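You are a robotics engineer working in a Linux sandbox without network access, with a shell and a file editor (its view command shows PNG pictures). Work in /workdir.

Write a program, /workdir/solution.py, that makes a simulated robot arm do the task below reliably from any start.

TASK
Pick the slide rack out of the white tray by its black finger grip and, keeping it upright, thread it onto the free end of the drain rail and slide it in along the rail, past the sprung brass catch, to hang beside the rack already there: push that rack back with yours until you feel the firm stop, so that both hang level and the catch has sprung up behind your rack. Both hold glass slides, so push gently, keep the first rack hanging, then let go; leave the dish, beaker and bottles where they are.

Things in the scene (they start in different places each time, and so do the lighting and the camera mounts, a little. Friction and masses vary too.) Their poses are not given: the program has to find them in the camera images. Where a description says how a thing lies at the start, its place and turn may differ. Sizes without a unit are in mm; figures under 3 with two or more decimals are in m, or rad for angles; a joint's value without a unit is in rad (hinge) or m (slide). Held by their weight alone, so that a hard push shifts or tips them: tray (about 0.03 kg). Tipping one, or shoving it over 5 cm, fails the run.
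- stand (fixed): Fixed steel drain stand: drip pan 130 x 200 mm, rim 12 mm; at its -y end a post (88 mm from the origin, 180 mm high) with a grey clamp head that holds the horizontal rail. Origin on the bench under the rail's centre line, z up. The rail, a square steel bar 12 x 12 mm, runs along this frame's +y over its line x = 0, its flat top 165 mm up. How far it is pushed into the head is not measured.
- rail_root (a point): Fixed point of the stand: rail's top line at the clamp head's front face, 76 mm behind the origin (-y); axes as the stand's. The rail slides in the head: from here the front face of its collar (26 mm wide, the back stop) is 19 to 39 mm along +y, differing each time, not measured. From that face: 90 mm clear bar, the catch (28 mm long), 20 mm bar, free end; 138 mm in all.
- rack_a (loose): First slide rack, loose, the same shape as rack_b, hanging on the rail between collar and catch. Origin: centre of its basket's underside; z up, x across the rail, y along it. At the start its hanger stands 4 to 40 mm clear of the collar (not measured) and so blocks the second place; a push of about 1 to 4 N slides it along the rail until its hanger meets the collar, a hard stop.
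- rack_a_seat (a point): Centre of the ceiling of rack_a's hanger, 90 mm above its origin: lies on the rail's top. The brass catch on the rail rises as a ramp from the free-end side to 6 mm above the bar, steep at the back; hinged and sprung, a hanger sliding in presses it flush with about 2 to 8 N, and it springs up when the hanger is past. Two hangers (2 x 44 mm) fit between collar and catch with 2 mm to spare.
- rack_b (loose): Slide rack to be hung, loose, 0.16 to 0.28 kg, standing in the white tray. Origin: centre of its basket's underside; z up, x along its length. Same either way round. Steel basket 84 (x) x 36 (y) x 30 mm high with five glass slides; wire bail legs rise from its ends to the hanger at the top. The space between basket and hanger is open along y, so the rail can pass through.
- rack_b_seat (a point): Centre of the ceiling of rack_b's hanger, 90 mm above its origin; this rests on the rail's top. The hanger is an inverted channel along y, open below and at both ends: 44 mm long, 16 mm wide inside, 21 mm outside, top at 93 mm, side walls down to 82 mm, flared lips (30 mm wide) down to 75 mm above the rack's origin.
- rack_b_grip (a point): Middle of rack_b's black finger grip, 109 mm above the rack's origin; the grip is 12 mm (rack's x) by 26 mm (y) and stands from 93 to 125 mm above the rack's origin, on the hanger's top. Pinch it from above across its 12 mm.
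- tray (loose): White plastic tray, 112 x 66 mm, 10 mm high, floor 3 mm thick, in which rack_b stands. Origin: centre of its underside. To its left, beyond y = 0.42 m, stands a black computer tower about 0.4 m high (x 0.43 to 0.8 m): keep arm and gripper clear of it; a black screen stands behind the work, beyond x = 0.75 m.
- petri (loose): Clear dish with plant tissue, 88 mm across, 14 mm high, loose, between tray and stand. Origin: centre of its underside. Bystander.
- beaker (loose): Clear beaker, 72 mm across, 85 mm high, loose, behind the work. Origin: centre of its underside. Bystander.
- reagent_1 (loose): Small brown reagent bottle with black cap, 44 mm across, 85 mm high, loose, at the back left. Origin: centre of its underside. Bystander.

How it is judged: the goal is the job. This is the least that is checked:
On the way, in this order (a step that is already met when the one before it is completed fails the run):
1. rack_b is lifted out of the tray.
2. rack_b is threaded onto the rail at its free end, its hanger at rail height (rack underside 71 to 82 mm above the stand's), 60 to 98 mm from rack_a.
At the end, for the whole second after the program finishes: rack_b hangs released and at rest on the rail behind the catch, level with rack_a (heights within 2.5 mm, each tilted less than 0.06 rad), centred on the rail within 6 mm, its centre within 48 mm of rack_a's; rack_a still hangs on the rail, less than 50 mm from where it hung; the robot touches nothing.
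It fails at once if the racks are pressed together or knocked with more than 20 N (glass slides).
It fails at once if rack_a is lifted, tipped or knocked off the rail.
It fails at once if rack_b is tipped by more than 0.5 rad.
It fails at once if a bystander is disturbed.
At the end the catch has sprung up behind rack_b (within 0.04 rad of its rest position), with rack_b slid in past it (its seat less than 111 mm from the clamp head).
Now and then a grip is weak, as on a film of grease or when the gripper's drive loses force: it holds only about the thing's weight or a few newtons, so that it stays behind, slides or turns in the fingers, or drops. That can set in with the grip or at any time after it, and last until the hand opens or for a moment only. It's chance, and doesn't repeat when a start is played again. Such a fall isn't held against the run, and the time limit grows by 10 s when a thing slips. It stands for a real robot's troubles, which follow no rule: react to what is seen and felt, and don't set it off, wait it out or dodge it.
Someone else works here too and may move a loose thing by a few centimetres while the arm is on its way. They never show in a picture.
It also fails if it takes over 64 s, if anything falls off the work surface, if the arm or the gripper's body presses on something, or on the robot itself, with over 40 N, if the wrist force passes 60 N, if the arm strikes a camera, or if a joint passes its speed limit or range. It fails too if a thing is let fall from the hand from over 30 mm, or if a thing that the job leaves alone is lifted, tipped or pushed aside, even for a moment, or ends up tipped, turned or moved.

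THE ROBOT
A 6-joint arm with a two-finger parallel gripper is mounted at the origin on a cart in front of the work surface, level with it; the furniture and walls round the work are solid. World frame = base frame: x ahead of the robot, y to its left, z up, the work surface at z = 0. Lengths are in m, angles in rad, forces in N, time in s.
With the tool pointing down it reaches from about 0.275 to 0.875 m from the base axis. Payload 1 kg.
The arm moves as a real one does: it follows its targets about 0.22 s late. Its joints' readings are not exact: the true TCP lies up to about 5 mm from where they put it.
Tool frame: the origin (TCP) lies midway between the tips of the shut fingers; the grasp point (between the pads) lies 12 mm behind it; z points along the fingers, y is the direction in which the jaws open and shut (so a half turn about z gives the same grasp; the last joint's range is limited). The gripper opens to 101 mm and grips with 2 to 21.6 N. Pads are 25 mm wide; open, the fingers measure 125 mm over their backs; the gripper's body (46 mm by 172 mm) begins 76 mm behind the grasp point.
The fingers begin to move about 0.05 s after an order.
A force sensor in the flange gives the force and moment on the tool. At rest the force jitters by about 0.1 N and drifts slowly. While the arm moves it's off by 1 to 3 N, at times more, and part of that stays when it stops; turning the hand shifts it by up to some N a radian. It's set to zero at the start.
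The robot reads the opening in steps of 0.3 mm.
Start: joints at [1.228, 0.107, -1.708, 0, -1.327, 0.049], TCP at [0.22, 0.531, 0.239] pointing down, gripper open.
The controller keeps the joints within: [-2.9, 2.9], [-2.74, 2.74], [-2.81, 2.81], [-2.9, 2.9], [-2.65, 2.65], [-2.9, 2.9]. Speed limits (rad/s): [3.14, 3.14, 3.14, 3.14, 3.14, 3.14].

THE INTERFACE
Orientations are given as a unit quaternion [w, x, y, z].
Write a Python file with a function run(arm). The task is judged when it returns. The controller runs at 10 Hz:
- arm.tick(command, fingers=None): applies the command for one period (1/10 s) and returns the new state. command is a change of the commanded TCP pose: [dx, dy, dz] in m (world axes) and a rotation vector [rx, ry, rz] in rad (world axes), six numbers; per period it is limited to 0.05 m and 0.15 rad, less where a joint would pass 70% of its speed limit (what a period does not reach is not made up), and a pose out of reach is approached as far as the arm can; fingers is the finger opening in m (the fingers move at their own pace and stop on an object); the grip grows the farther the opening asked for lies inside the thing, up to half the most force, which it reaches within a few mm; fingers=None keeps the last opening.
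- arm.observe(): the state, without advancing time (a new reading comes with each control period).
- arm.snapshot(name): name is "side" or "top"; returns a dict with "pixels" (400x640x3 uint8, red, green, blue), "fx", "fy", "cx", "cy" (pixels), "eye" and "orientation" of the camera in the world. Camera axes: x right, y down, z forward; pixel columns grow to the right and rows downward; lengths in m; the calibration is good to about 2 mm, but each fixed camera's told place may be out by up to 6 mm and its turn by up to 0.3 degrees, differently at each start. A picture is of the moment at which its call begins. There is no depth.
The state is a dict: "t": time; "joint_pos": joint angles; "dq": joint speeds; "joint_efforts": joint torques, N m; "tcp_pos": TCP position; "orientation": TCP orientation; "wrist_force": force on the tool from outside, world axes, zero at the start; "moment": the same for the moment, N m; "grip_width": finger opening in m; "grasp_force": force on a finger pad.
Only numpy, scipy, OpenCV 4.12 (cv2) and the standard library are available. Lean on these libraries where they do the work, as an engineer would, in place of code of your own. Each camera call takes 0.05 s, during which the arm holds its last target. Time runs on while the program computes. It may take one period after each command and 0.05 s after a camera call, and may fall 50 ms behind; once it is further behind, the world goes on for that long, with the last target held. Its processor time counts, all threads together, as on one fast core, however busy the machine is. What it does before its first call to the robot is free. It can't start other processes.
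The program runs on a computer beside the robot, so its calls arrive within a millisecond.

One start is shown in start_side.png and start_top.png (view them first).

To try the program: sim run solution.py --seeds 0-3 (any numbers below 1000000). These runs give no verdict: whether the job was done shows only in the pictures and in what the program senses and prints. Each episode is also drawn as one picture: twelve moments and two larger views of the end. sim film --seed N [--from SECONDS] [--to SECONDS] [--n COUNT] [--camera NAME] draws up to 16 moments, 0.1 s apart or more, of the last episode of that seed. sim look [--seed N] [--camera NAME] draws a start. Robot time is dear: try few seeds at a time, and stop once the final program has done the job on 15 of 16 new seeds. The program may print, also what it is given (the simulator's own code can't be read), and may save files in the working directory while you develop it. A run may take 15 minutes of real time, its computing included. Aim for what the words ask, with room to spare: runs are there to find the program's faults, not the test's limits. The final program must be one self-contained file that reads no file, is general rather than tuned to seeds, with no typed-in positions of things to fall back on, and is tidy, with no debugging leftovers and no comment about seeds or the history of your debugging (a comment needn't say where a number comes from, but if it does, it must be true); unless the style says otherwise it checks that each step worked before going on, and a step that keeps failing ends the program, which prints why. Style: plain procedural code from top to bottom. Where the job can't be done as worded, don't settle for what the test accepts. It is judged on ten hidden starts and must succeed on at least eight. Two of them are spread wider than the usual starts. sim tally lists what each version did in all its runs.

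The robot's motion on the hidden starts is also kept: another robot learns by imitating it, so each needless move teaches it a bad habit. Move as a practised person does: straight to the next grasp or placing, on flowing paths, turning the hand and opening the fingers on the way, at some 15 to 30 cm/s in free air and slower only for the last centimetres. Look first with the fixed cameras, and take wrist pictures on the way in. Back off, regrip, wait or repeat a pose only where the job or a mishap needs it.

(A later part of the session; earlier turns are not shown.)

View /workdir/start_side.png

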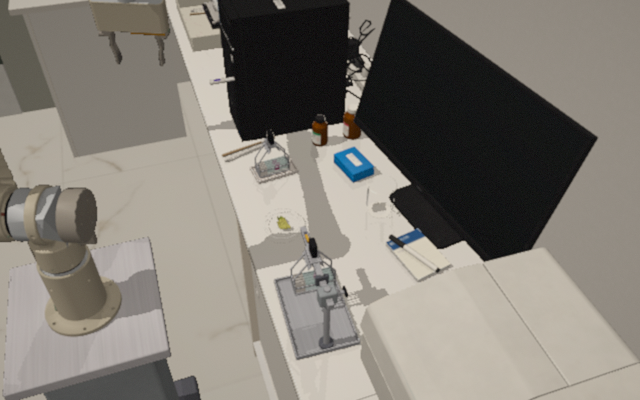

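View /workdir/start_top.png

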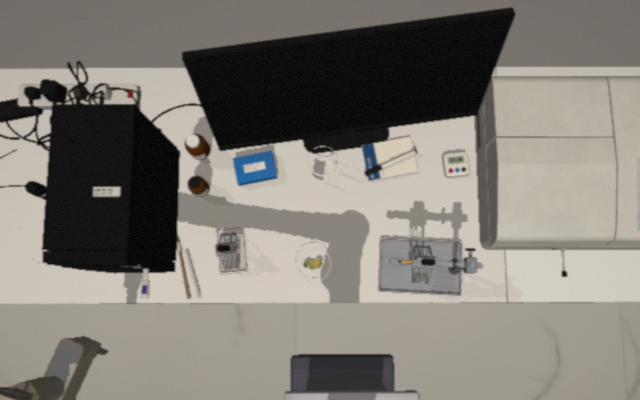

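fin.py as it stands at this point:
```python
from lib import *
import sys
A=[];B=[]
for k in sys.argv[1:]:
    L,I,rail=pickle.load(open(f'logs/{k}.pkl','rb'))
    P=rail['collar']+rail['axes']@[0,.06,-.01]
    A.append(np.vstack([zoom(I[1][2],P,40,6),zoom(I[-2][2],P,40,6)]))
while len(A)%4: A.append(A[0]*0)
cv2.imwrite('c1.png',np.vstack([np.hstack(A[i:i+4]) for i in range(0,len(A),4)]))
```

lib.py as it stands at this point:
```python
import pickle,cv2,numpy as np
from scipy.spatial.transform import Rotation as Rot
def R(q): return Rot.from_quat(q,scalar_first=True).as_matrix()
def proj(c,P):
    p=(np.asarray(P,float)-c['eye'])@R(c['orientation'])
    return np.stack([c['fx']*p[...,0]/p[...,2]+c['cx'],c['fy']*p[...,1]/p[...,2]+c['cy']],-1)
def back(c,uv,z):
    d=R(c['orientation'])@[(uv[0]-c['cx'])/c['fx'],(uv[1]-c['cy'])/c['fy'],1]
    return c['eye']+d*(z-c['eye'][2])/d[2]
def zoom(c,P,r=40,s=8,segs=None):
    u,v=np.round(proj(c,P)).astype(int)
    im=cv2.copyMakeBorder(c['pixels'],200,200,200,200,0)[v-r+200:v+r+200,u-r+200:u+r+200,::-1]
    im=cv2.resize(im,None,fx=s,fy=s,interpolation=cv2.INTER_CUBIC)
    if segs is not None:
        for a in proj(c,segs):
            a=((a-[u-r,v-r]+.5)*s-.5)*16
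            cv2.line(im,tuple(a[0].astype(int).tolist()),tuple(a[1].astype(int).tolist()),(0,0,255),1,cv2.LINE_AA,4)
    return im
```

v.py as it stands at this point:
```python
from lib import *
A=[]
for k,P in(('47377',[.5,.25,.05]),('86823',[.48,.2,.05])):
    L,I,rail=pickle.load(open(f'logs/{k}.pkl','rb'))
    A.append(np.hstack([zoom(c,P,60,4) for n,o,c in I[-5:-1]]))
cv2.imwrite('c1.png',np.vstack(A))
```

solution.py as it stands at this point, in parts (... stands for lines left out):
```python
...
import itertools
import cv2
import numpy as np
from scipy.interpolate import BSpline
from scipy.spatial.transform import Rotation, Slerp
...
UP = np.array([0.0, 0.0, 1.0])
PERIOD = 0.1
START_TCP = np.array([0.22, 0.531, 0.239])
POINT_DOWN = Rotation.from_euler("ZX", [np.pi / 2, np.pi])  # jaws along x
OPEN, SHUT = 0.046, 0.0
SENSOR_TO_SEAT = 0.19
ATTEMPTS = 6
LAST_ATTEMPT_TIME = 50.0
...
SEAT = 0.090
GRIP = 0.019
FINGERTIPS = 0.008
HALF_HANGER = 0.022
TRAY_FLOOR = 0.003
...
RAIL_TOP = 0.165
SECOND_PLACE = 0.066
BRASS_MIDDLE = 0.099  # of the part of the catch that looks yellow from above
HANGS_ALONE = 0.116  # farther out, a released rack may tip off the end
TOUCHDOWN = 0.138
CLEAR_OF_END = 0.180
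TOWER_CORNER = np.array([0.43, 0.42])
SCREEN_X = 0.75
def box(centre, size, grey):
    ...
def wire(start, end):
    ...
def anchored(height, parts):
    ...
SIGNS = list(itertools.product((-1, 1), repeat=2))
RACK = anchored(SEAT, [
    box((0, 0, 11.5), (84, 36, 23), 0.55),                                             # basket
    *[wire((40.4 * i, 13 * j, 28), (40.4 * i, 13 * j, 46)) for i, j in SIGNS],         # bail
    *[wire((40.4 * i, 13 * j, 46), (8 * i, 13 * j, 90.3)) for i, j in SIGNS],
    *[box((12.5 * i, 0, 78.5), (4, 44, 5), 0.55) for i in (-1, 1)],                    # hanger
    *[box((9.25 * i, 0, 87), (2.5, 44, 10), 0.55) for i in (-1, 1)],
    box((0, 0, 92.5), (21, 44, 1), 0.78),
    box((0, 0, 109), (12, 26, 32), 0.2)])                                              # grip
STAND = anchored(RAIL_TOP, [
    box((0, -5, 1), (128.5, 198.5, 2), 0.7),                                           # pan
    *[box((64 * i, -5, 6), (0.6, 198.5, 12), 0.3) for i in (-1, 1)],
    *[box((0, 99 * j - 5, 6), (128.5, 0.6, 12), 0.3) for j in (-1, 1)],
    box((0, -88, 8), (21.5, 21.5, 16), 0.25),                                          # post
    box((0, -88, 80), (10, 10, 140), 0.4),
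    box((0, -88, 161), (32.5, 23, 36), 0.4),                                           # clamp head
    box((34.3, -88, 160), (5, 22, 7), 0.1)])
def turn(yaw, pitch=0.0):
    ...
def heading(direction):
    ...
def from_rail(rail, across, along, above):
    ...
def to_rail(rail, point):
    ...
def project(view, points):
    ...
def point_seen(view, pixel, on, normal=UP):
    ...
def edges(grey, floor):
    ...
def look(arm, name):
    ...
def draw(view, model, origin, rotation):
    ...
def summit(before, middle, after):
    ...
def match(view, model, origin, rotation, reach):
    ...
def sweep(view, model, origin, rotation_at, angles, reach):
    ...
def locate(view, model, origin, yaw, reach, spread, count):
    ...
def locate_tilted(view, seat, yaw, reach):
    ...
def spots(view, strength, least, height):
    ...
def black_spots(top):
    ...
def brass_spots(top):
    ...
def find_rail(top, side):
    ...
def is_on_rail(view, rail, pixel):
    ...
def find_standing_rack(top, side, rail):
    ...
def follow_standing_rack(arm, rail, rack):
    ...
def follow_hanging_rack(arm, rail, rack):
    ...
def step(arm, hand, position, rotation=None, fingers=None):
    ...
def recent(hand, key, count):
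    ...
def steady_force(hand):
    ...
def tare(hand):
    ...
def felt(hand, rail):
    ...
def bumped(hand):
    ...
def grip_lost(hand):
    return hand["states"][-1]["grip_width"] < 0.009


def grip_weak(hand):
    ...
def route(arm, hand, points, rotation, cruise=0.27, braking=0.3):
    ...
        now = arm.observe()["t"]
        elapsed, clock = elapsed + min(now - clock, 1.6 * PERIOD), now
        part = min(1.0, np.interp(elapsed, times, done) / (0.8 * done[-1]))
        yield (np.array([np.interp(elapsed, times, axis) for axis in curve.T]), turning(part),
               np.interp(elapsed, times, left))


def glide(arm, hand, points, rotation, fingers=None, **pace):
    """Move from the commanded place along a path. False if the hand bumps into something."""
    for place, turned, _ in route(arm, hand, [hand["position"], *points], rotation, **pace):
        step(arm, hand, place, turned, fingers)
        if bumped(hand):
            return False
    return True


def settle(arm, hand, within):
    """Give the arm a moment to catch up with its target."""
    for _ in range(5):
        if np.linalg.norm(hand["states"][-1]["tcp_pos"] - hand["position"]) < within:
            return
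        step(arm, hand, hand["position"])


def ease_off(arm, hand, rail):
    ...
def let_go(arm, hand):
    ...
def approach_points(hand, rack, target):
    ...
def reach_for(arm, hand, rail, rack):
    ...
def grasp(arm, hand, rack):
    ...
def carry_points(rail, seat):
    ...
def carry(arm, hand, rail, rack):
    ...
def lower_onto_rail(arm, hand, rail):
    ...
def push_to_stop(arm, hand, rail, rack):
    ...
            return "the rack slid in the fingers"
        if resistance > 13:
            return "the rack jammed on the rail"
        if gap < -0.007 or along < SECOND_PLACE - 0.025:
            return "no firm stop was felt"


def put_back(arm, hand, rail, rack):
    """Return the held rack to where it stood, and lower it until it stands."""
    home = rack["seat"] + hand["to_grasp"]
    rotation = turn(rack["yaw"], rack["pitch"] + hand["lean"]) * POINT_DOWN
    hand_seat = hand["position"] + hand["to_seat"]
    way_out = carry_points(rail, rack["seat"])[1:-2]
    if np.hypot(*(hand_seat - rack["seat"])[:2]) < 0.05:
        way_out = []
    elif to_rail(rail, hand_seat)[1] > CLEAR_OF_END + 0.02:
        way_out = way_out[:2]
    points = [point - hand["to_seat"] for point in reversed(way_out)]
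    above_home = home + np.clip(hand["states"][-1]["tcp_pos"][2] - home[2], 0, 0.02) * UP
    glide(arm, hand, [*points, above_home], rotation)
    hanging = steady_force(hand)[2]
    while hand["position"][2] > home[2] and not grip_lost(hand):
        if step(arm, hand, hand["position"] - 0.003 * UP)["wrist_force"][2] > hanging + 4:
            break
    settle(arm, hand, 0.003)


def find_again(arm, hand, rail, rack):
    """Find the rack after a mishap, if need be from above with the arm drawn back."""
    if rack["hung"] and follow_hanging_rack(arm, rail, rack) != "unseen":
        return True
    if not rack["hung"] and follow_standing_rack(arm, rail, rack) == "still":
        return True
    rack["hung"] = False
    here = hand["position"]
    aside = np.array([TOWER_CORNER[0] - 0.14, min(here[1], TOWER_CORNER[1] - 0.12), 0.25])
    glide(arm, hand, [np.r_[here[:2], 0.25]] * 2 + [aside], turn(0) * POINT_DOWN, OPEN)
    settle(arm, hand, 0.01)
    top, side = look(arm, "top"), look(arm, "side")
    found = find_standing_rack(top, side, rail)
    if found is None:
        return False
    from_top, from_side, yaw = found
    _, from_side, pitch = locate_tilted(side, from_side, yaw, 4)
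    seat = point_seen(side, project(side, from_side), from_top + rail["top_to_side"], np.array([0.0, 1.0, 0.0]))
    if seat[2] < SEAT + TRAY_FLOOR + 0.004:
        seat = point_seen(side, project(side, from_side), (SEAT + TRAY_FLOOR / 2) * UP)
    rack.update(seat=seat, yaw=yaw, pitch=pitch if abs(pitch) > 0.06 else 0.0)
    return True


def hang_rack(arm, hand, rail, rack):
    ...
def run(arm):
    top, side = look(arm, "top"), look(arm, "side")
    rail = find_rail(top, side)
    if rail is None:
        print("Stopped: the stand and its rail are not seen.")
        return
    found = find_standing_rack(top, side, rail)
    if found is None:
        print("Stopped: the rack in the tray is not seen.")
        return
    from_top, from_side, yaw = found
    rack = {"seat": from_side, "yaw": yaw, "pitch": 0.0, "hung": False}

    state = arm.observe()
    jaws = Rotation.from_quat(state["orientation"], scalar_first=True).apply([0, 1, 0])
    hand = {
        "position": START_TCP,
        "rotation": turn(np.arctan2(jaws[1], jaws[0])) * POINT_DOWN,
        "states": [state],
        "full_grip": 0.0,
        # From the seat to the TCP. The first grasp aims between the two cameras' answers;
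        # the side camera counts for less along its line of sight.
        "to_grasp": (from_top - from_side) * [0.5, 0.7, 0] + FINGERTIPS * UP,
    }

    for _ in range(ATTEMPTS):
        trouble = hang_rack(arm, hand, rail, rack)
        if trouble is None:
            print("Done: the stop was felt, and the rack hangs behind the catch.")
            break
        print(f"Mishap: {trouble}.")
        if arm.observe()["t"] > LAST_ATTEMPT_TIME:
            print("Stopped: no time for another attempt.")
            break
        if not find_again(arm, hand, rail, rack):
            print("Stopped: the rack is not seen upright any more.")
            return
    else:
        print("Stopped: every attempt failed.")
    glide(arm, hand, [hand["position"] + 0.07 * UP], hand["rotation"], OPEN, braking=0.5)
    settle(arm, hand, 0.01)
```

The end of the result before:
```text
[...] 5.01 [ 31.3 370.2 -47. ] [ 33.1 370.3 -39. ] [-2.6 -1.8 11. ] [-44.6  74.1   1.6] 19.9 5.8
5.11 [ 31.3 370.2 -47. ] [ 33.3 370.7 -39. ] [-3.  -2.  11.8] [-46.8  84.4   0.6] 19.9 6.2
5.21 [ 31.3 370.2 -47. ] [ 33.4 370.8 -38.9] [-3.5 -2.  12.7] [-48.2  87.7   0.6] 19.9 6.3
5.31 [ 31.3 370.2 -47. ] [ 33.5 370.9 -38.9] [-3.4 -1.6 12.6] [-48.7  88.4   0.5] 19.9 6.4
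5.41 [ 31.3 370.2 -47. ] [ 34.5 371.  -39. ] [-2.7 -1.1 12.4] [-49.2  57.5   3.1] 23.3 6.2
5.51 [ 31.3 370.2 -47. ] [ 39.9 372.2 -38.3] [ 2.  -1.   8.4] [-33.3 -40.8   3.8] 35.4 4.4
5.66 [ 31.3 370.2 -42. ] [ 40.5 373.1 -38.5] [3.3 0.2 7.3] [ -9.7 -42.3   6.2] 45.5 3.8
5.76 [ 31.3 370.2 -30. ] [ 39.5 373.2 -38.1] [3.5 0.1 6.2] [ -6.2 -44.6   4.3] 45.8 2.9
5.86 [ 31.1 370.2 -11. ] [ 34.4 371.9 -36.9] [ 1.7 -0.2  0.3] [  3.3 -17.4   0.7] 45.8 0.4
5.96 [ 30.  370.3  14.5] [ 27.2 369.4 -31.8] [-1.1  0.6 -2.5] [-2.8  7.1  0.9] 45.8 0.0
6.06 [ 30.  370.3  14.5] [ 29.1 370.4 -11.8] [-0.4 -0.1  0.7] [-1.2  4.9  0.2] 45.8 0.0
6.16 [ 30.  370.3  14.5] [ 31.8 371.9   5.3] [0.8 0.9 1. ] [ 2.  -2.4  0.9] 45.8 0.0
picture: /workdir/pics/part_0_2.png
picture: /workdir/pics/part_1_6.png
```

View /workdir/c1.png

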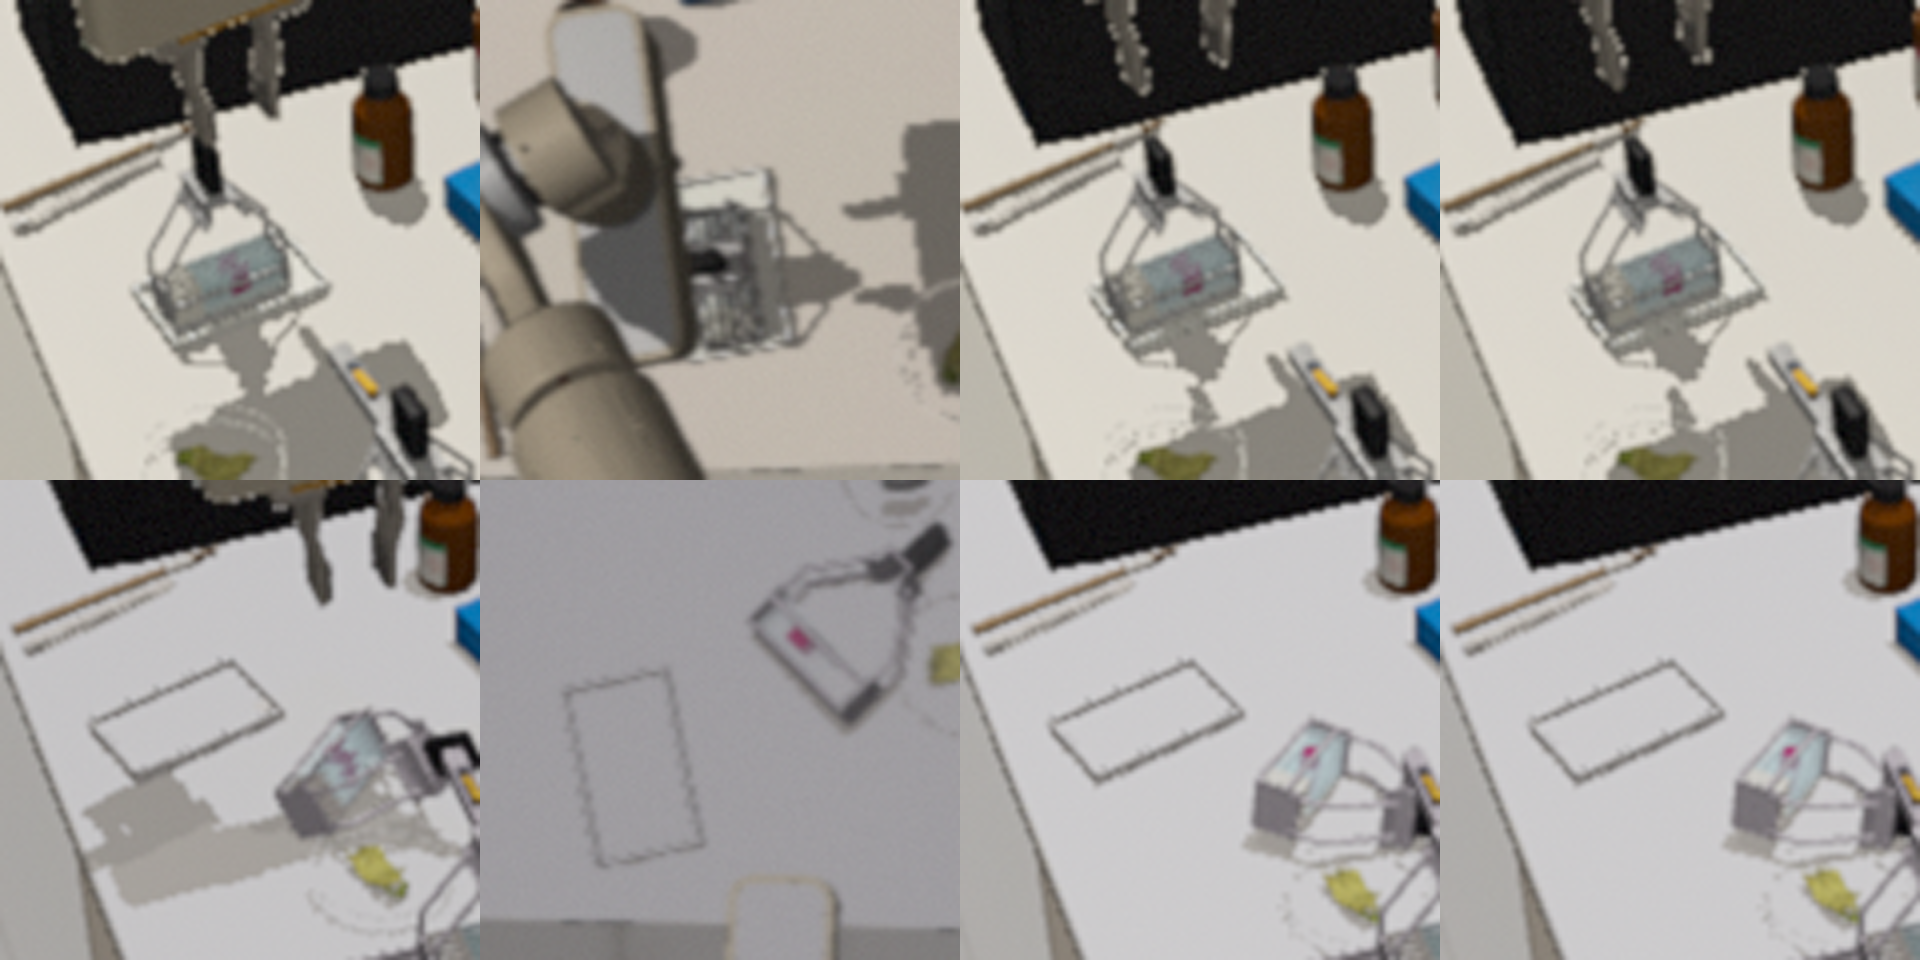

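```bash
cd /workdir; python3 - <<'E'
s=open('solution.py').read()
def rep(a,b):
    global s
    assert s.count(a)==1,a
    s=s.replace(a,b)
def between(a,b,new):
    global s
    i=s.index(a);j=s.index(b,i);s=s[:i]+new+s[j:]
between("def glide(","def settle",'''def withdraw(arm, hand, points, rotation):
    """Move the open hand up and away along a path."""
    for place, turned, _ in route(arm, hand, [hand["position"], *points], rotation, braking=0.5):
        step(arm, hand, place, turned, OPEN)
    settle(arm, hand, 0.01)


''')
rep('''    return hand["states"][-1]["grip_width"] < 0.009
''','''    return hand["states"][-1]["grip_width"] < 0.009
''')
between("def put_back","def find_again",'''def put_back(arm, hand, rail, rack):
    """Return the held rack to where it stood, unless it is lost on the way."""
    tcp = hand["states"][-1]["tcp_pos"]
    home = rack["seat"] + hand["to_grasp"]
    way_out = [point - hand["to_seat"] for point in carry_points(rail, rack["seat"])[1:-2]]
    if np.hypot(*(hand["position"] - home)[:2]) < 0.05:
        way_out = [home + np.clip(tcp[2] - home[2], 0, 0.03) * UP]
    elif to_rail(rail, hand["position"] + hand["to_seat"])[1] > CLEAR_OF_END + 0.02:
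        way_out = way_out[:2]
    rotation = turn(rack["yaw"], rack["pitch"] + hand["lean"]) * POINT_DOWN
    for place, turned, _ in route(arm, hand, [hand["position"], *way_out[::-1], home], rotation, braking=0.1):
        state = step(arm, hand, place, turned)
        if grip_lost(hand) or bumped(hand):
            step(arm, hand, state["tcp_pos"])
            return
    settle(arm, hand, 0.002)


''')
rep('''    if not rack["hung"] and follow_standing_rack(arm, rail, rack) == "still":
        return True
''','''    stood = rack["seat"]
    if not rack["hung"] and follow_standing_rack(arm, rail, rack) != "unseen":
        if np.linalg.norm(rack["seat"] - stood) < 0.025:
            return True
''')
rep('''    glide(arm, hand, [np.r_[here[:2], 0.25]] * 2 + [aside], turn(0) * POINT_DOWN, OPEN)
    settle(arm, hand, 0.01)
''','''    withdraw(arm, hand, [np.r_[here[:2], 0.25]] * 2 + [aside], POINT_DOWN)
''')
rep('''    glide(arm, hand, [hand["position"] + 0.07 * UP], hand["rotation"], OPEN, braking=0.5)
    settle(arm, hand, 0.01)
''','''    withdraw(arm, hand, [hand["position"] + 0.07 * UP], hand["rotation"])
''')
open('solution.py','w').write(s)
E
cat solution.py logwrap.py > dev.py; sim run dev.py --seeds 10-17 | grep -v -E "drawn|printed"
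```

```text
seed 10: ran (12.57 s, 0.28 s of it while the program computed)
  peaks (forces smoothed over 0.04 s; joint_speed as a share of its limit): {'wrist_N': 7.41, 'joint_speed': 0.3}
      3.2 reach_for         seat [-83.4 351.8 -72. ] p0.00 hold [0. 0. 0.] F [2.3 1.9 1.8] sc 0.41-0.67 
      3.7 grasp             seat [-81.8 352.6 -72. ] p0.00 hold [ 0.3  5.  -8.1] F [0.4 0.5 0.4] sc 0.39-0.39 
      6.2 carry             seat [-81.8 352.6 -72. ] p0.00 hold [-2.   2.1 -8.6] F [1.4 1.8 4.7] sc 0.34-0.39 
      6.9 lower_onto_rail   seat [-81.8 352.6 -72. ] p0.00 hold [-2.   2.1 -7.9] F [0.9 0.7 3.4] sc 0.00-0.00 
      9.7 push_to_stop      seat [-1.2 66.9  0.2] p0.00 hold [-2.2  2.  -7.9] F [1.5 6.6 5.7] sc 0.30-0.41 
     10.4 follow_hanging_rack seat [-1.9 65.8  0. ] p0.00 hold [-2.2  2.  -7.9] F [0.  0.  2.7] sc 0.18-0.34 still
    Done: the stop was felt, and the rack hangs behind the catch.
    LOG 13757 t=11.3 yaw -10 [ 507.7 -222.7  165. ] t2s [-0.5  3.7  0. ]
seed 11: ran (11.87 s, 0.38 s of it while the program computed)
  peaks (forces smoothed over 0.04 s; joint_speed as a share of its limit): {'wrist_N': 8.22, 'joint_speed': 0.26}
      3.2 reach_for         seat [-82.9 209.6 -72. ] p0.00 hold [0. 0. 0.] F [1.5 1.3 1.3] sc 0.62-0.63 
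      3.7 grasp             seat [-85.3 209.3 -72. ] p0.00 hold [ 1.1  5.3 -8.2] F [1.1 0.9 0.6] sc 0.60-0.60 
      5.7 carry             seat [-85.3 209.3 -72. ] p0.00 hold [ 1.5  7.6 -8.2] F [1.4 0.9 4.1] sc 0.56-0.66 
      6.3 lower_onto_rail   seat [-85.3 209.3 -72. ] p0.00 hold [ 1.5  7.6 -7.9] F [1.7 0.9 2.6] sc 0.00-0.00 
      9.0 push_to_stop      seat [-0.6 67.   0.3] p0.00 hold [ 1.8  6.5 -7.9] F [1.2 6.2 4. ] sc 0.37-0.52 
      9.7 follow_hanging_rack seat [-1.2 67.7  0. ] p0.00 hold [ 1.8  6.5 -7.9] F [0.  0.  2.3] sc 0.30-0.37 still
    Done: the stop was felt, and the rack hangs behind the catch.
    LOG 94928 t=10.6 yaw -12 [477.3 -92.3 165. ] t2s [9.6 4.3 0. ]
seed 12: ran (12.52 s, 0.27 s of it while the program computed)
  peaks (forces smoothed over 0.04 s; joint_speed as a share of its limit): {'wrist_N': 7.97, 'joint_speed': 0.24}
      3.1 reach_for         seat [-77.1 315.9 -72. ] p0.00 hold [0. 0. 0.] F [2.  2.2 1.4] sc 0.64-0.74 
      3.6 grasp             seat [-79.4 316.9 -72. ] p0.00 hold [-6.4 -1.1 -8.2] F [1.8 0.6 0.9] sc 0.61-0.61 
      6.0 carry             seat [-79.4 316.9 -72. ] p0.00 hold [-4.4 -0.8 -8.2] F [1.5 2.  4.2] sc 0.47-0.51 
      6.7 lower_onto_rail   seat [-79.4 316.9 -72. ] p0.00 hold [-4.4 -0.8 -7.6] F [1.1 0.7 3.2] sc 0.00-0.00 
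      9.7 push_to_stop      seat [-0.8 66.1  0.1] p0.00 hold [-4.9 -0.7 -7.6] F [1.7 6.2 5.7] sc 0.31-0.41 
     10.3 follow_hanging_rack seat [-1.1 65.6  0. ] p0.00 hold [-4.9 -0.7 -7.6] F [0.  0.  2.5] sc 0.17-0.32 still
    Done: the stop was felt, and the rack hangs behind the catch.
    LOG 85223 t=11.2 yaw 8 [ 568.2 -157.3  165. ] t2s [-5.6 -3.   0. ]
seed 13: ran (12.93 s, 0.28 s of it while the program computed)
  peaks (forces smoothed over 0.04 s; joint_speed as a share of its limit): {'wrist_N': 8.23, 'joint_speed': 0.26}
      3.1 reach_for         seat [ -5.2 478.6 -72. ] p0.00 hold [0. 0. 0.] F [1.8 1.6 1.9] sc 0.55-0.70 
      3.6 grasp             seat [ -3.9 478.4 -72. ] p0.00 hold [-1.8 -0.4 -8.2] F [1.4 0.2 1.9] sc 0.54-0.54 
      6.5 carry             seat [ -3.9 478.4 -72. ] p0.00 hold [-2.6 -2.  -8.2] F [1.8 1.6 4.3] sc 0.46-0.64 
      7.1 lower_onto_rail   seat [ -3.9 478.4 -72. ] p0.00 hold [-2.6 -2.  -8.5] F [0.8 0.7 2.4] sc 0.00-0.00 
     10.1 push_to_stop      seat [-1.2 66.6  0.1] p0.00 hold [-2.9 -1.5 -8.5] F [1.6 7.2 4.4] sc 0.34-0.51 
     10.7 follow_hanging_rack seat [-1.7 64.8  0. ] p0.00 hold [-2.9 -1.5 -8.5] F [0.  0.  1.7] sc 0.19-0.41 still
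    Done: the stop was felt, and the rack hangs behind the catch.
    LOG 84160 t=11.6 yaw -3 [ 509.4 -254.3  165. ] t2s [-7.6 -2.5  0. ]
seed 14: ran (13.04 s, 0.24 s of it while the program computed)
  peaks (forces smoothed over 0.04 s; joint_speed as a share of its limit): {'wrist_N': 8.88, 'joint_speed': 0.3}
      3.0 reach_for         seat [ 30.6 438.6 -72. ] p0.00 hold [0. 0. 0.] F [1.7 1.6 1.6] sc 0.34-0.70 
      3.4 grasp             seat [ 30.  438.7 -72. ] p0.00 hold [-2.4 -7.4 -8.1] F [0.6 0.9 0.7] sc 0.39-0.39 
      6.2 carry             seat [ 30.  438.7 -72. ] p0.00 hold [-3.  -8.7 -8.1] F [1.5 2.7 4.6] sc 0.26-0.38 
      6.9 lower_onto_rail   seat [ 30.  438.7 -72. ] p0.00 hold [-3.  -8.7 -8.2] F [1.4 1.7 4.1] sc 0.00-0.00 
     10.2 push_to_stop      seat [-1.  65.   0.1] p0.00 hold [-2.7 -6.5 -8.2] F [1.2 8.7 6. ] sc 0.28-0.37 
     10.8 follow_hanging_rack seat [-1.5 64.  -0. ] p0.00 hold [-2.7 -6.5 -8.2] F [0.  0.  2.9] sc 0.17-0.35 still
    Done: the stop was felt, and the rack hangs behind the catch.
    LOG 56210 t=11.7 yaw 10 [ 541.5 -198.4  165. ] t2s [ -1.  -10.2   0. ]
seed 15: ran (13.72 s, 0.07 s of it while the program computed)
  peaks (forces smoothed over 0.04 s; joint_speed as a share of its limit): {'wrist_N': 9.37, 'joint_speed': 0.32}
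      2.8 reach_for         seat [-105.2  397.4  -72. ] p0.00 hold [0. 0. 0.] F [2.5 1.5 1.7] sc 0.55-0.69 
      3.3 grasp             seat [-105.1  397.6  -72. ] p0.00 hold [ 0.6 -3.5 -8. ] F [1.1 0.3 0.9] sc 0.53-0.53 
      6.0 carry             seat [-105.1  397.6  -72. ] p0.00 hold [-2.2 -4.2 -8. ] F [2.8 1.7 4. ] sc 0.53-0.59 
      6.7 lower_onto_rail   seat [-105.1  397.6  -72. ] p0.00 hold [-2.2 -4.2 -8. ] F [1.6 0.6 4.3] sc 0.00-0.00 
      8.9 push_to_stop      seat [-1.  75.5  0.9] p0.00 hold [-2.6  1.7 -8. ] F [1.8 2.2 5.8] sc 0.38-0.54 the rack slid in the fingers
    Mishap: the rack slid in the fingers.
      9.3 follow_hanging_rack seat [-1.2 68.6  3.4] p0.15 hold [-2.6  1.7 -8. ] F [0.  0.  1.8] sc 0.21-0.47 moved
      9.3 find_again        seat [-1.2 68.6  3.4] p0.15 hold [-2.6  1.7 -8. ] F [0.  0.  1.8] sc 0.21-0.47 True
      9.5 follow_hanging_rack seat [-1.  68.7  3.3] p0.15 hold [-2.6  1.7 -8. ] F [0.  0.  1.8] sc 0.20-0.50 still
      9.5 reach_for         seat [-1.  68.7  3.3] p0.15 hold [-2.6  1.7 -8. ] F [1.4 0.6 2.3] sc 0.20-0.50 
     10.0 grasp             seat [-1.1 68.9  3.3] p0.15 hold [-1.6 -3.3 -7.2] F [3.4 0.6 2.4] sc 0.52-0.52 
     11.0 push_to_stop      seat [-1.6 65.5  2.2] p0.15 hold [-2.5 -3.5 -7.2] F [4.1 7.3 4.4] sc 0.40-0.46 
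     11.5 follow_hanging_rack seat [-2.3 66.8 -0. ] p0.00 hold [-2.5 -3.5 -7.2] F [0.  0.  0.5] sc 0.25-0.40 still
    Done: the stop was felt, and the rack hangs behind the catch.
    LOG 72334 t=12.4 yaw -13 [ 482.7 -190.4  165. ] t2s [-2.6 -5.1 -0. ]
seed 16: ran (12.79 s, 0.09 s of it while the program computed)
  peaks (forces smoothed over 0.04 s; joint_speed as a share of its limit): {'wrist_N': 7.48, 'joint_speed': 0.26}
      3.0 reach_for         seat [-47.  466.1 -72. ] p0.00 hold [0. 0. 0.] F [1.8 1.8 1.6] sc 0.64-0.66 
      3.4 grasp             seat [-46.9 466.4 -72. ] p0.00 hold [ 2.8  0.8 -7.9] F [1.3 0.7 0.8] sc 0.69-0.69 
      6.2 carry             seat [-46.9 466.4 -72. ] p0.00 hold [ 2.6  0.2 -7.9] F [1.6 1.9 3.2] sc 0.53-0.64 
      6.8 lower_onto_rail   seat [-46.9 466.4 -72. ] p0.00 hold [ 2.6  0.2 -8.2] F [0.7 0.3 2.5] sc 0.00-0.00 
      9.9 push_to_stop      seat [-1.  64.5  0.1] p0.00 hold [ 1.9  0.4 -8.2] F [1.2 7.  4.7] sc 0.38-0.53 
     10.6 follow_hanging_rack seat [-1.7 63.4 -0. ] p0.00 hold [ 1.9  0.4 -8.2] F [0.  0.  2.3] sc 0.22-0.41 still
    Done: the stop was felt, and the rack hangs behind the catch.
    LOG 35209 t=11.5 yaw -4 [ 554.9 -185.4  165. ] t2s [4.6 1.2 0. ]
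seed 17: ran (12.83 s, 0.08 s of it while the program computed)
  peaks (forces smoothed over 0.04 s; joint_speed as a share of its limit): {'wrist_N': 7.87, 'joint_speed': 0.32}
      2.9 reach_for         seat [-55.3 442.8 -72. ] p0.00 hold [0. 0. 0.] F [2.4 2.3 1.4] sc 0.58-0.63 
      3.4 grasp             seat [-58.6 442.3 -72. ] p0.00 hold [-2.7 -7.2 -8.3] F [1.  0.5 0.8] sc 0.60-0.60 
      6.2 carry             seat [-58.6 442.3 -72. ] p0.00 hold [-4.1 -8.  -8.3] F [1.2 1.2 3.8] sc 0.53-0.61 
      6.9 lower_onto_rail   seat [-58.6 442.3 -72. ] p0.00 hold [-4.1 -8.  -8.3] F [1.5 0.6 3.9] sc 0.00-0.00 
     10.0 push_to_stop      seat [-1.1 65.6  0.2] p0.00 hold [-4.4 -6.8 -8.3] F [0.9 7.5 6. ] sc 0.35-0.57 
     10.6 follow_hanging_rack seat [-2.2 64.   0. ] p0.00 hold [-4.4 -6.8 -8.3] F [0.  0.  1.6] sc 0.21-0.38 still
    Done: the stop was felt, and the rack hangs behind the catch.
    LOG 63239 t=11.5 yaw -3 [ 552.  -187.3  165. ] t2s [ 0.7 -9.3  0. ]
8 run
```

```bash
cd /workdir; python3 fin.py 13757 94928 85223 84160 56210 72334 35209 63239; cp c1.png c2.png; cat > v.py <<'E'
from lib import *
A=[]
for k in('13757','56210','85223'):
    L,I,rail=pickle.load(open(f'logs/{k}.pkl','rb'))
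    S=[(o,c) for n,o,c in I if n=='side']
    g=[i for i,(o,c) in enumerate(S) if o['grip_width']<.013]
    A.append(np.hstack([zoom(c,o['tcp_pos']-[0,0,.03],38,5) for o,c in [S[i] for i in (g[0]-1,g[0],g[3],g[-5],g[-1]+1)]]))
cv2.imwrite('c1.png',np.vstack(A))
E
python3 v.py
```

View /workdir/c1.png

View /workdir/c2.png

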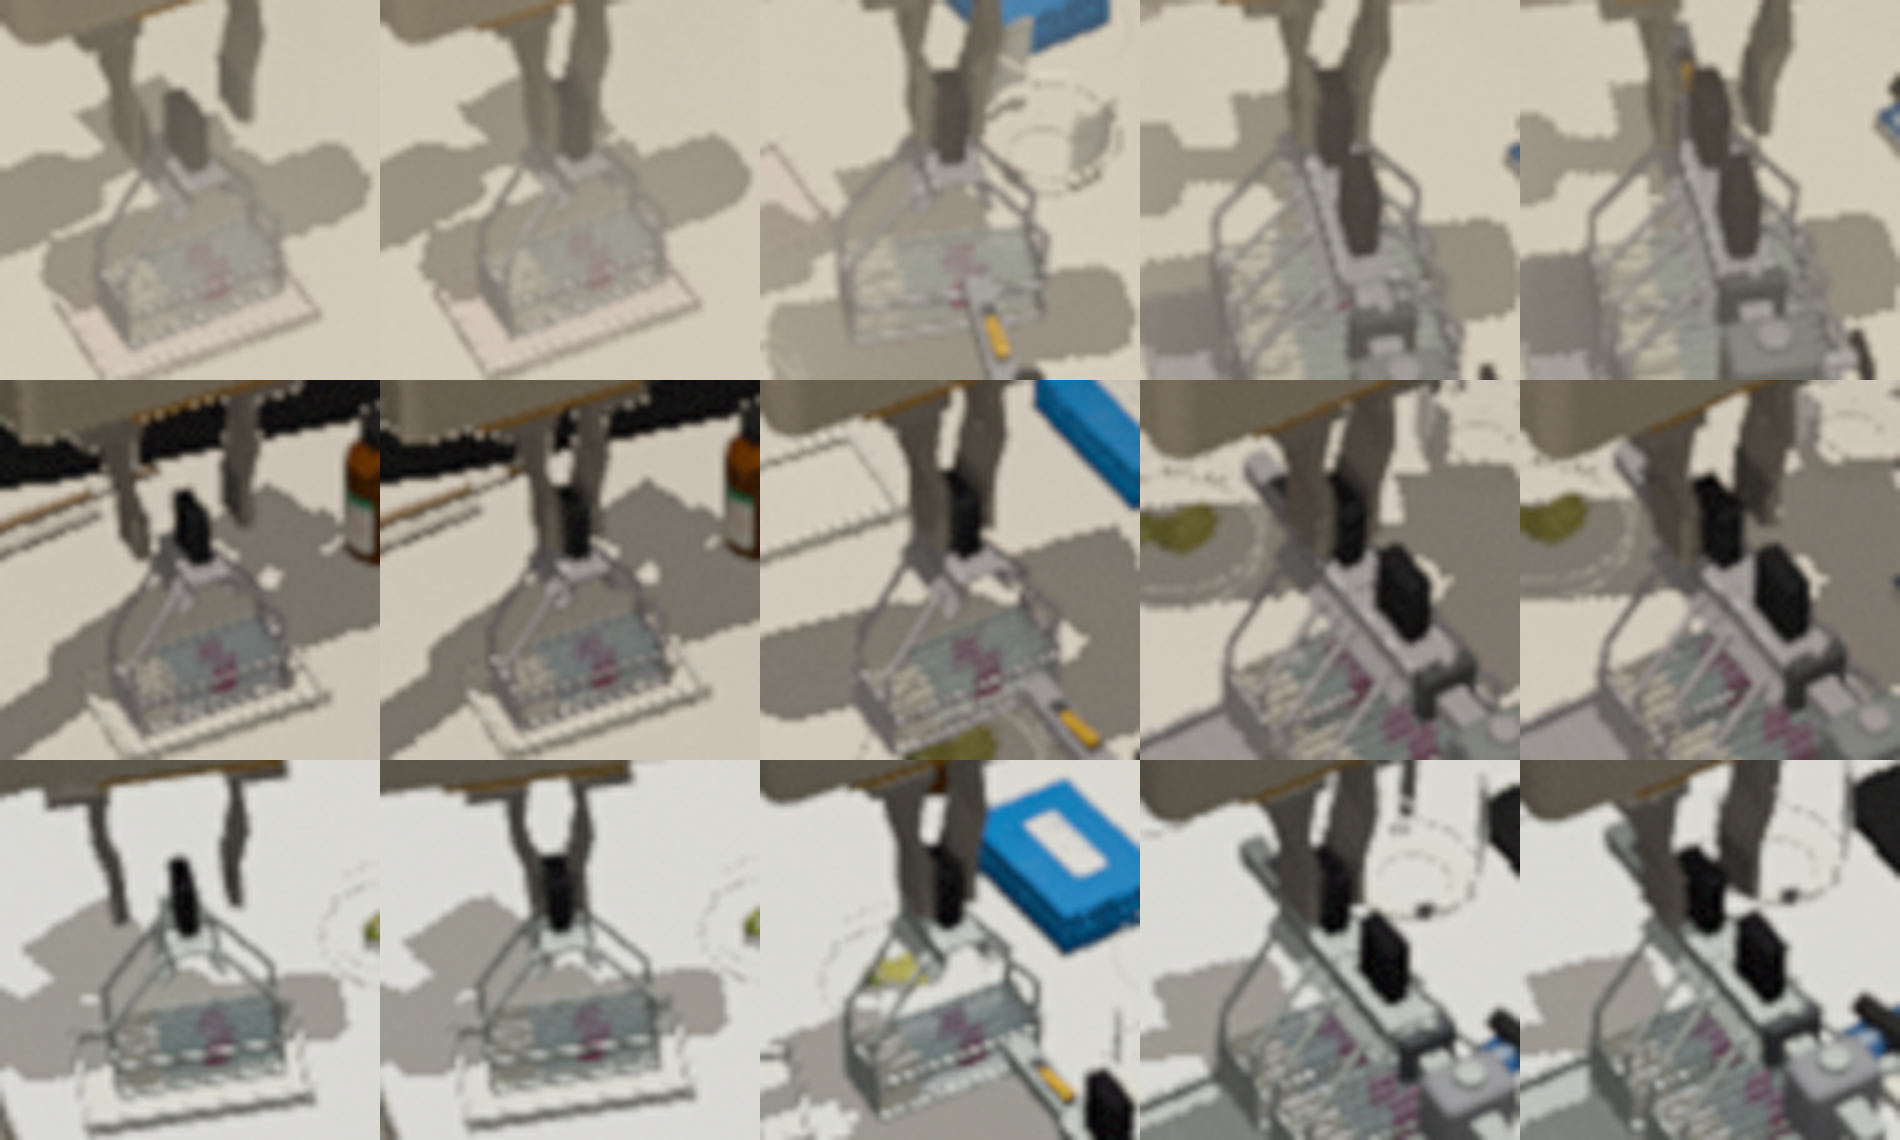

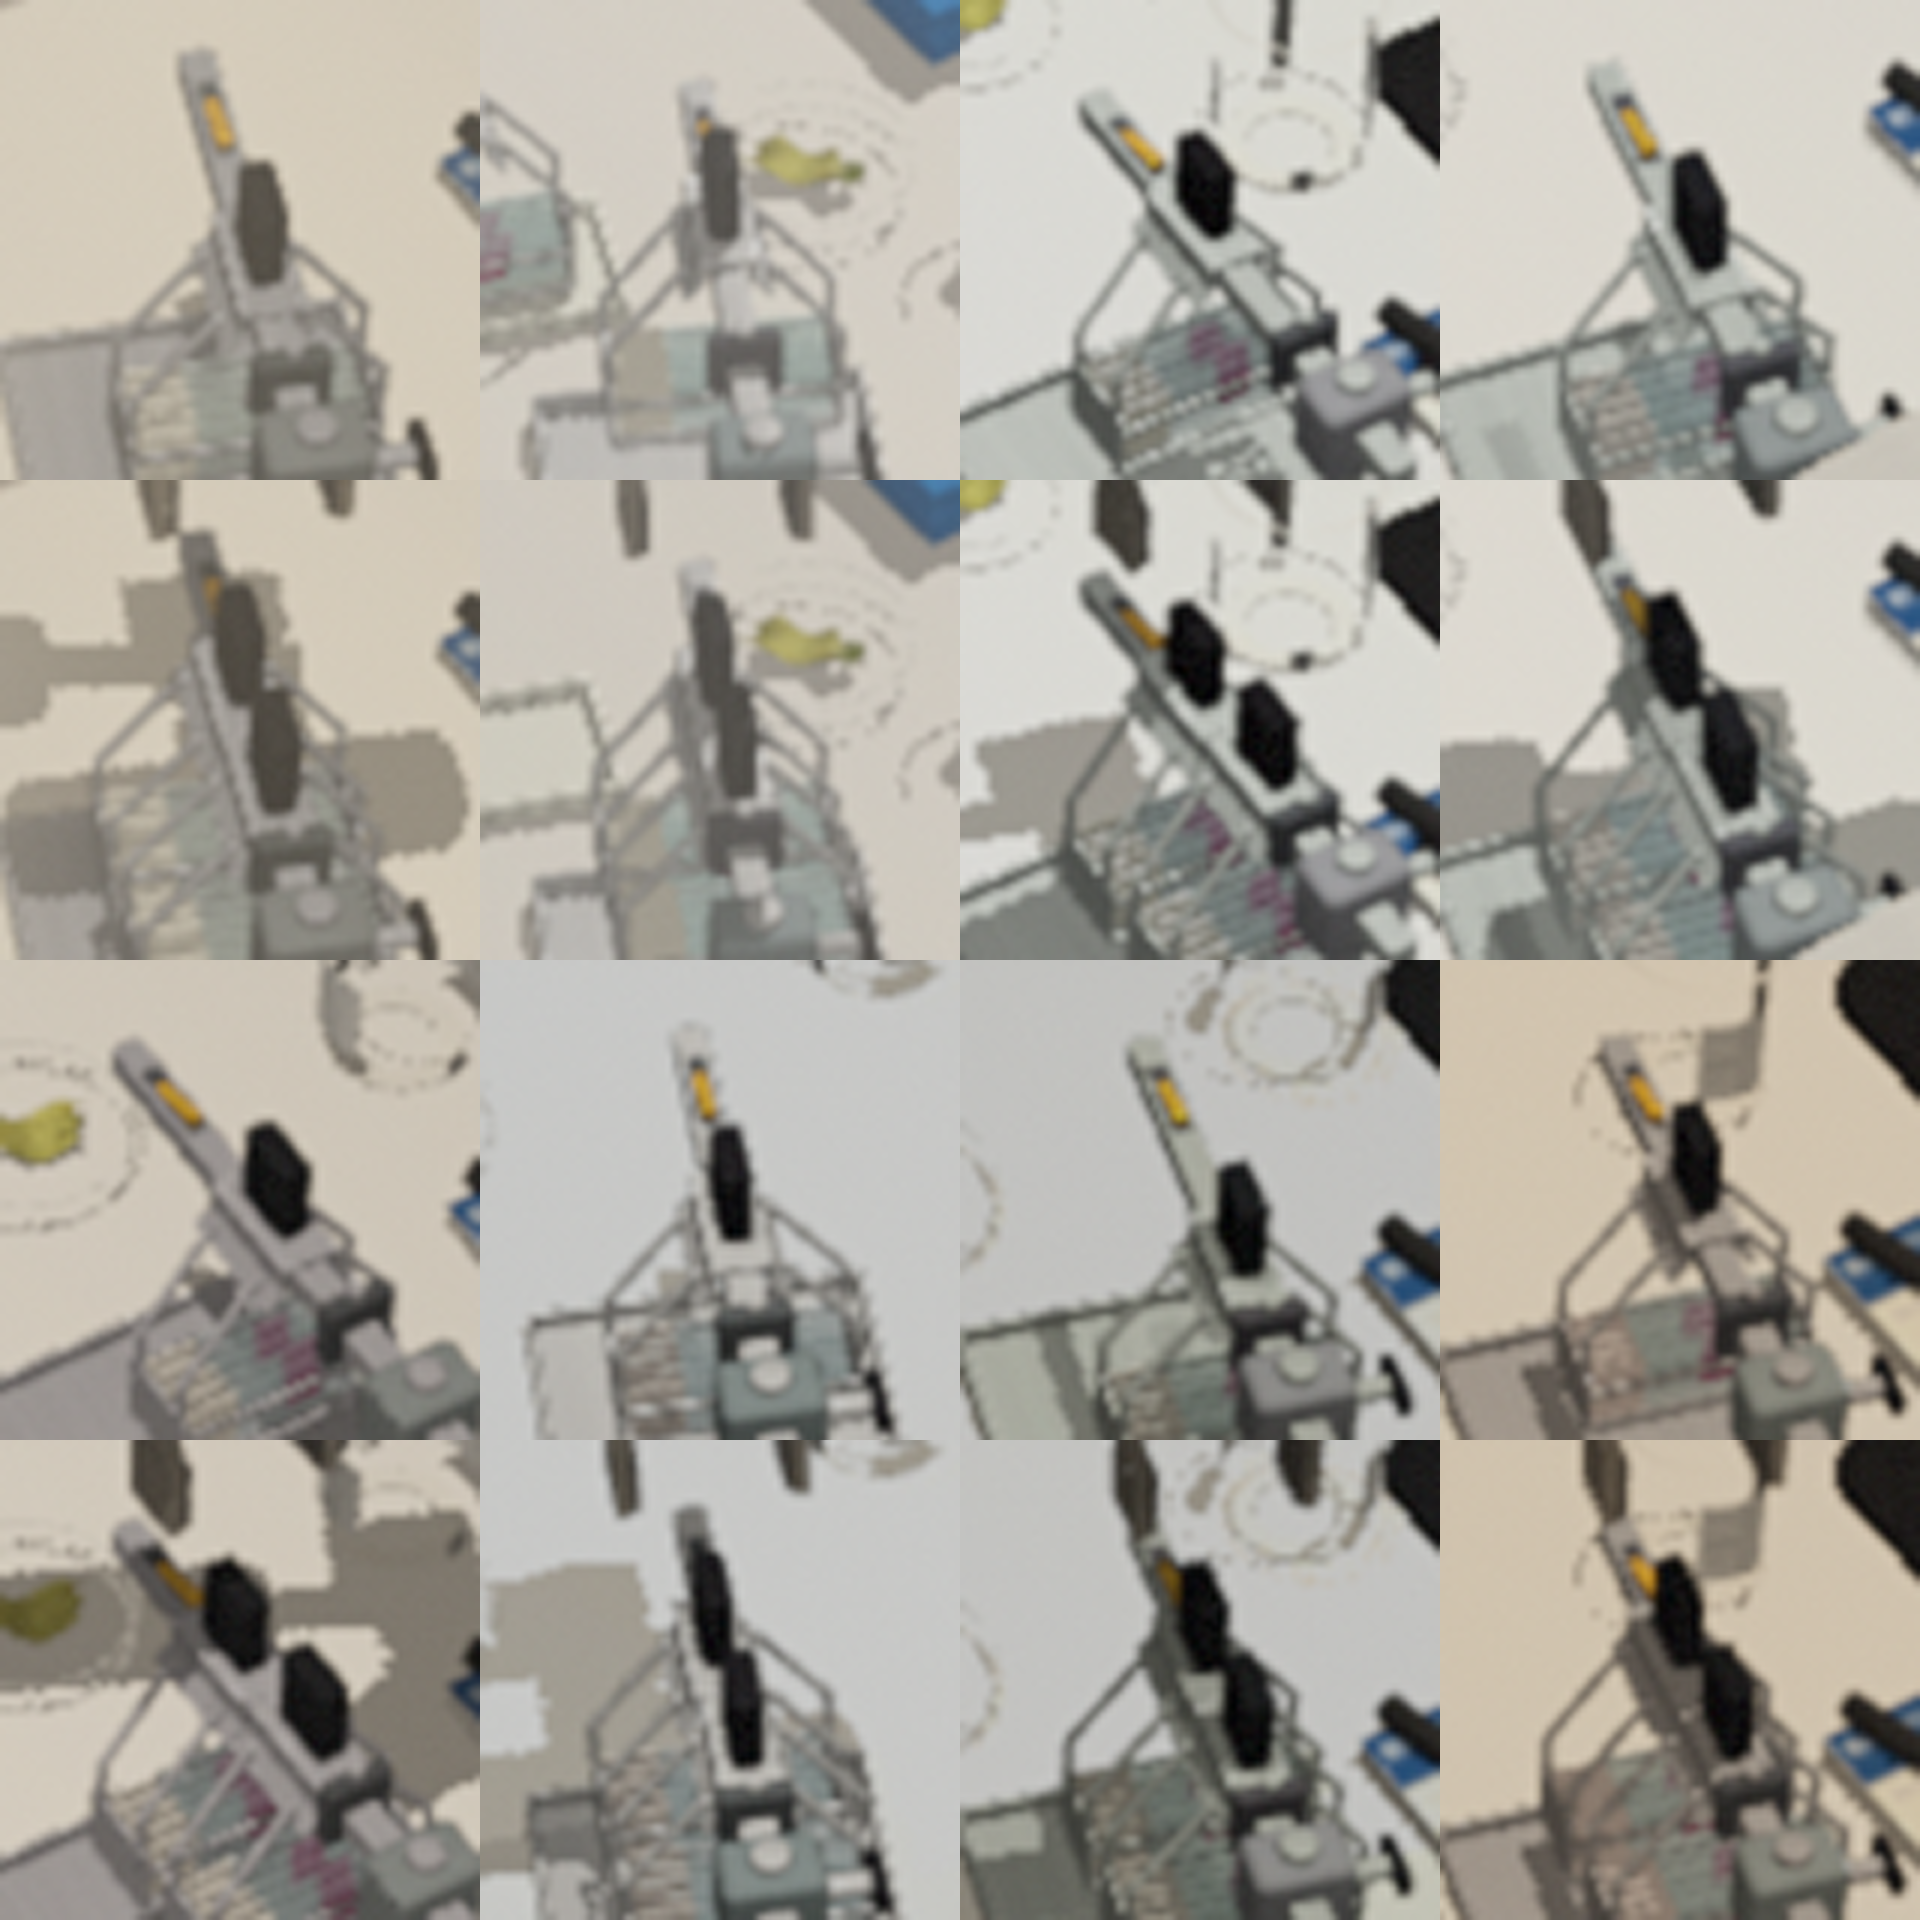

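```bash
cd /workdir; cat > off.py <<'E'
import solution as S,pickle,glob,cv2,numpy as np
from solution import *
np.set_printoptions(precision=2,suppress=True,linewidth=200)
class A:
    def __init__(s,o,c): s.o=o;s.c=c
    def observe(s): return s.o
    def snapshot(s,n): return s.c
D=[]
for f in sorted(glob.glob('logs/*.pkl')):
    if f[5:10] in('47377','86823','25195','41159'): continue
    L,I,rail=pickle.load(open(f,'rb'))
    V=[(o,look(A(o,c),n)) for n,o,c in I];top,side=V[0][1],V[1][1]
    rail=find_rail(top,side);_,seat,yaw=find_standing_rack(top,side,rail)
    g=[i for i,(o,c) in enumerate(V) if o['grip_width']<.013]
    for o,v in V[2:g[0]][-3:]: D.append(('stand',v,seat,yaw,28))
    sc,px=match(V[g[0]][1],RACK,seat,turn(yaw),7);ts=point_seen(side,px,seat)-V[g[0]][0]['tcp_pos']
    for i in g[1:]:
        o,v=V[i];p=o['tcp_pos']+ts;sc,px=match(v,RACK,p,turn(rail['yaw']),3);p=point_seen(v,px,p);ts=p-o['tcp_pos']
        D.append(('carry' if to_rail(rail,p)[1]>.135 else 'rail',v,p,rail['yaw'],7 if to_rail(rail,p)[1]>.135 else 5))
    r=[locate_tilted(V[i][1],from_rail(rail,0,.066,0),rail['yaw'],5) for i in(-3,-2)]
    print(f,[(round(float(a[0]),2),(to_rail(rail,a[1])[:2]*1e3).round(1).tolist(),round(float(a[2]),2)) for a in r])
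def smap(v,E,p,y,reach):
    t,corner=draw(v,RACK,p,turn(y));size=(t.shape[1]+2*reach,t.shape[0]+2*reach)
    w=cv2.warpAffine(E,np.c_[np.eye(2),reach-corner],size,flags=cv2.INTER_NEAREST)
    return cv2.matchTemplate(w,t,cv2.TM_CCORR)/np.sqrt((t**2).sum()*(np.abs(t).sum(2)>.05).sum())
for w in([.3,.59,.11],[1,0,0],[1.2,.3,-.5]):
  for eps in(.03,.018,.01):
    R={}
    for k,v,p,y,r in D:
        g=v['pixels'].astype(np.float32)@np.float32(w);m=smap(v,edges(g/float(np.percentile(g[::8,::8],90)),eps),p,y,r)
        s=m[r-1:r+2,r-1:r+2].max();m[r-2:r+3,r-2:r+3]=-1;R.setdefault(k,[]).append((s,m.max(),s/m.max()))
    print(w,eps,' | '.join('%s min %.2f clut %.2f ratio %.2f %.2f'%(k,np.min(x,0)[0],np.max(x,0)[1],np.min(x,0)[2],np.percentile(x,20,axis=0)[2]) for k,x in R.items()))
E
python3 off.py
```

```text
logs/13757.pkl [(0.34, [-1.9, 65.7], 0.03), (0.34, [-0.9, 64.5], 0.13)]
logs/35209.pkl [(0.41, [-1.7, 63.4], 0.03), (0.45, [-0.9, 63.9], 0.03)]
logs/40881.pkl [(0.4, [-1.6, 65.1], 0.06), (0.45, [-0.9, 64.2], 0.1)]
logs/44788.pkl [(0.38, [-1.3, 64.9], -0.02), (0.41, [-0.6, 64.5], 0.01)]
logs/56210.pkl [(0.35, [-1.5, 64.0], 0.02), (0.42, [-1.0, 64.3], 0.02)]
logs/59089.pkl [(0.38, [-1.4, 65.1], -0.0), (0.41, [-0.7, 65.1], 0.01)]
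logs/63239.pkl [(0.38, [-2.2, 64.0], 0.02), (0.42, [-1.3, 63.6], 0.06)]
logs/71214.pkl [(0.34, [-1.0, 66.2], 0.02), (0.35, [0.7, 67.9], 0.09)]
logs/72334.pkl [(0.4, [-2.3, 66.8], 0.03), (0.43, [-2.0, 66.4], 0.03)]
logs/84160.pkl [(0.41, [-2.1, 64.7], 0.04), (0.44, [-1.3, 65.0], 0.04)]
logs/85223.pkl [(0.32, [-1.0, 65.7], 0.0), (0.38, [-0.5, 65.7], 0.02)]
logs/87277.pkl [(0.43, [-1.5, 66.1], 0.03), (0.45, [-1.5, 66.5], 0.02)]
logs/94928.pkl [(0.37, [-1.2, 67.8], -0.01), (0.41, [-1.2, 67.1], 0.02)]
[0.3, 0.59, 0.11] 0.03 stand min 0.33 clut 0.31 ratio 1.49 2.04 | carry min 0.26 clut 0.32 ratio 1.62 1.97 | rail min 0.28 clut 0.27 ratio 1.55 1.77
[0.3, 0.59, 0.11] 0.018 stand min 0.35 clut 0.34 ratio 1.52 2.04 | carry min 0.27 clut 0.34 ratio 1.62 1.92 | rail min 0.29 clut 0.28 ratio 1.54 1.76
[0.3, 0.59, 0.11] 0.01 stand min 0.37 clut 0.36 ratio 1.58 2.04 | carry min 0.28 clut 0.36 ratio 1.60 1.87 | rail min 0.29 clut 0.29 ratio 1.52 1.74
[1, 0, 0] 0.03 stand min 0.35 clut 0.30 ratio 1.59 2.11 | carry min 0.28 clut 0.33 ratio 1.65 1.97 | rail min 0.29 clut 0.27 ratio 1.59 1.79
[1, 0, 0] 0.018 stand min 0.37 clut 0.33 ratio 1.60 2.09 | carry min 0.29 clut 0.35 ratio 1.64 1.92 | rail min 0.30 clut 0.28 ratio 1.57 1.76
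[1, 0, 0] 0.01 stand min 0.39 clut 0.36 ratio 1.64 2.08 | carry min 0.30 clut 0.37 ratio 1.63 1.89 | rail min 0.31 clut 0.29 ratio 1.56 1.75
[1.2, 0.3, -0.5] 0.03 stand min 0.39 clut 0.30 ratio 1.77 2.13 | carry min 0.31 clut 0.33 ratio 1.65 2.01 | rail min 0.31 clut 0.27 ratio 1.59 1.79
[1.2, 0.3, -0.5] 0.018 stand min 0.42 clut 0.33 ratio 1.71 2.15 | carry min 0.33 clut 0.34 ratio 1.64 1.97 | rail min 0.32 clut 0.28 ratio 1.57 1.78
[1.2, 0.3, -0.5] 0.01 stand min 0.43 clut 0.36 ratio 1.65 2.16 | carry min 0.33 clut 0.35 ratio 1.64 1.96 | rail min 0.33 clut 0.29 ratio 1.56 1.76
```

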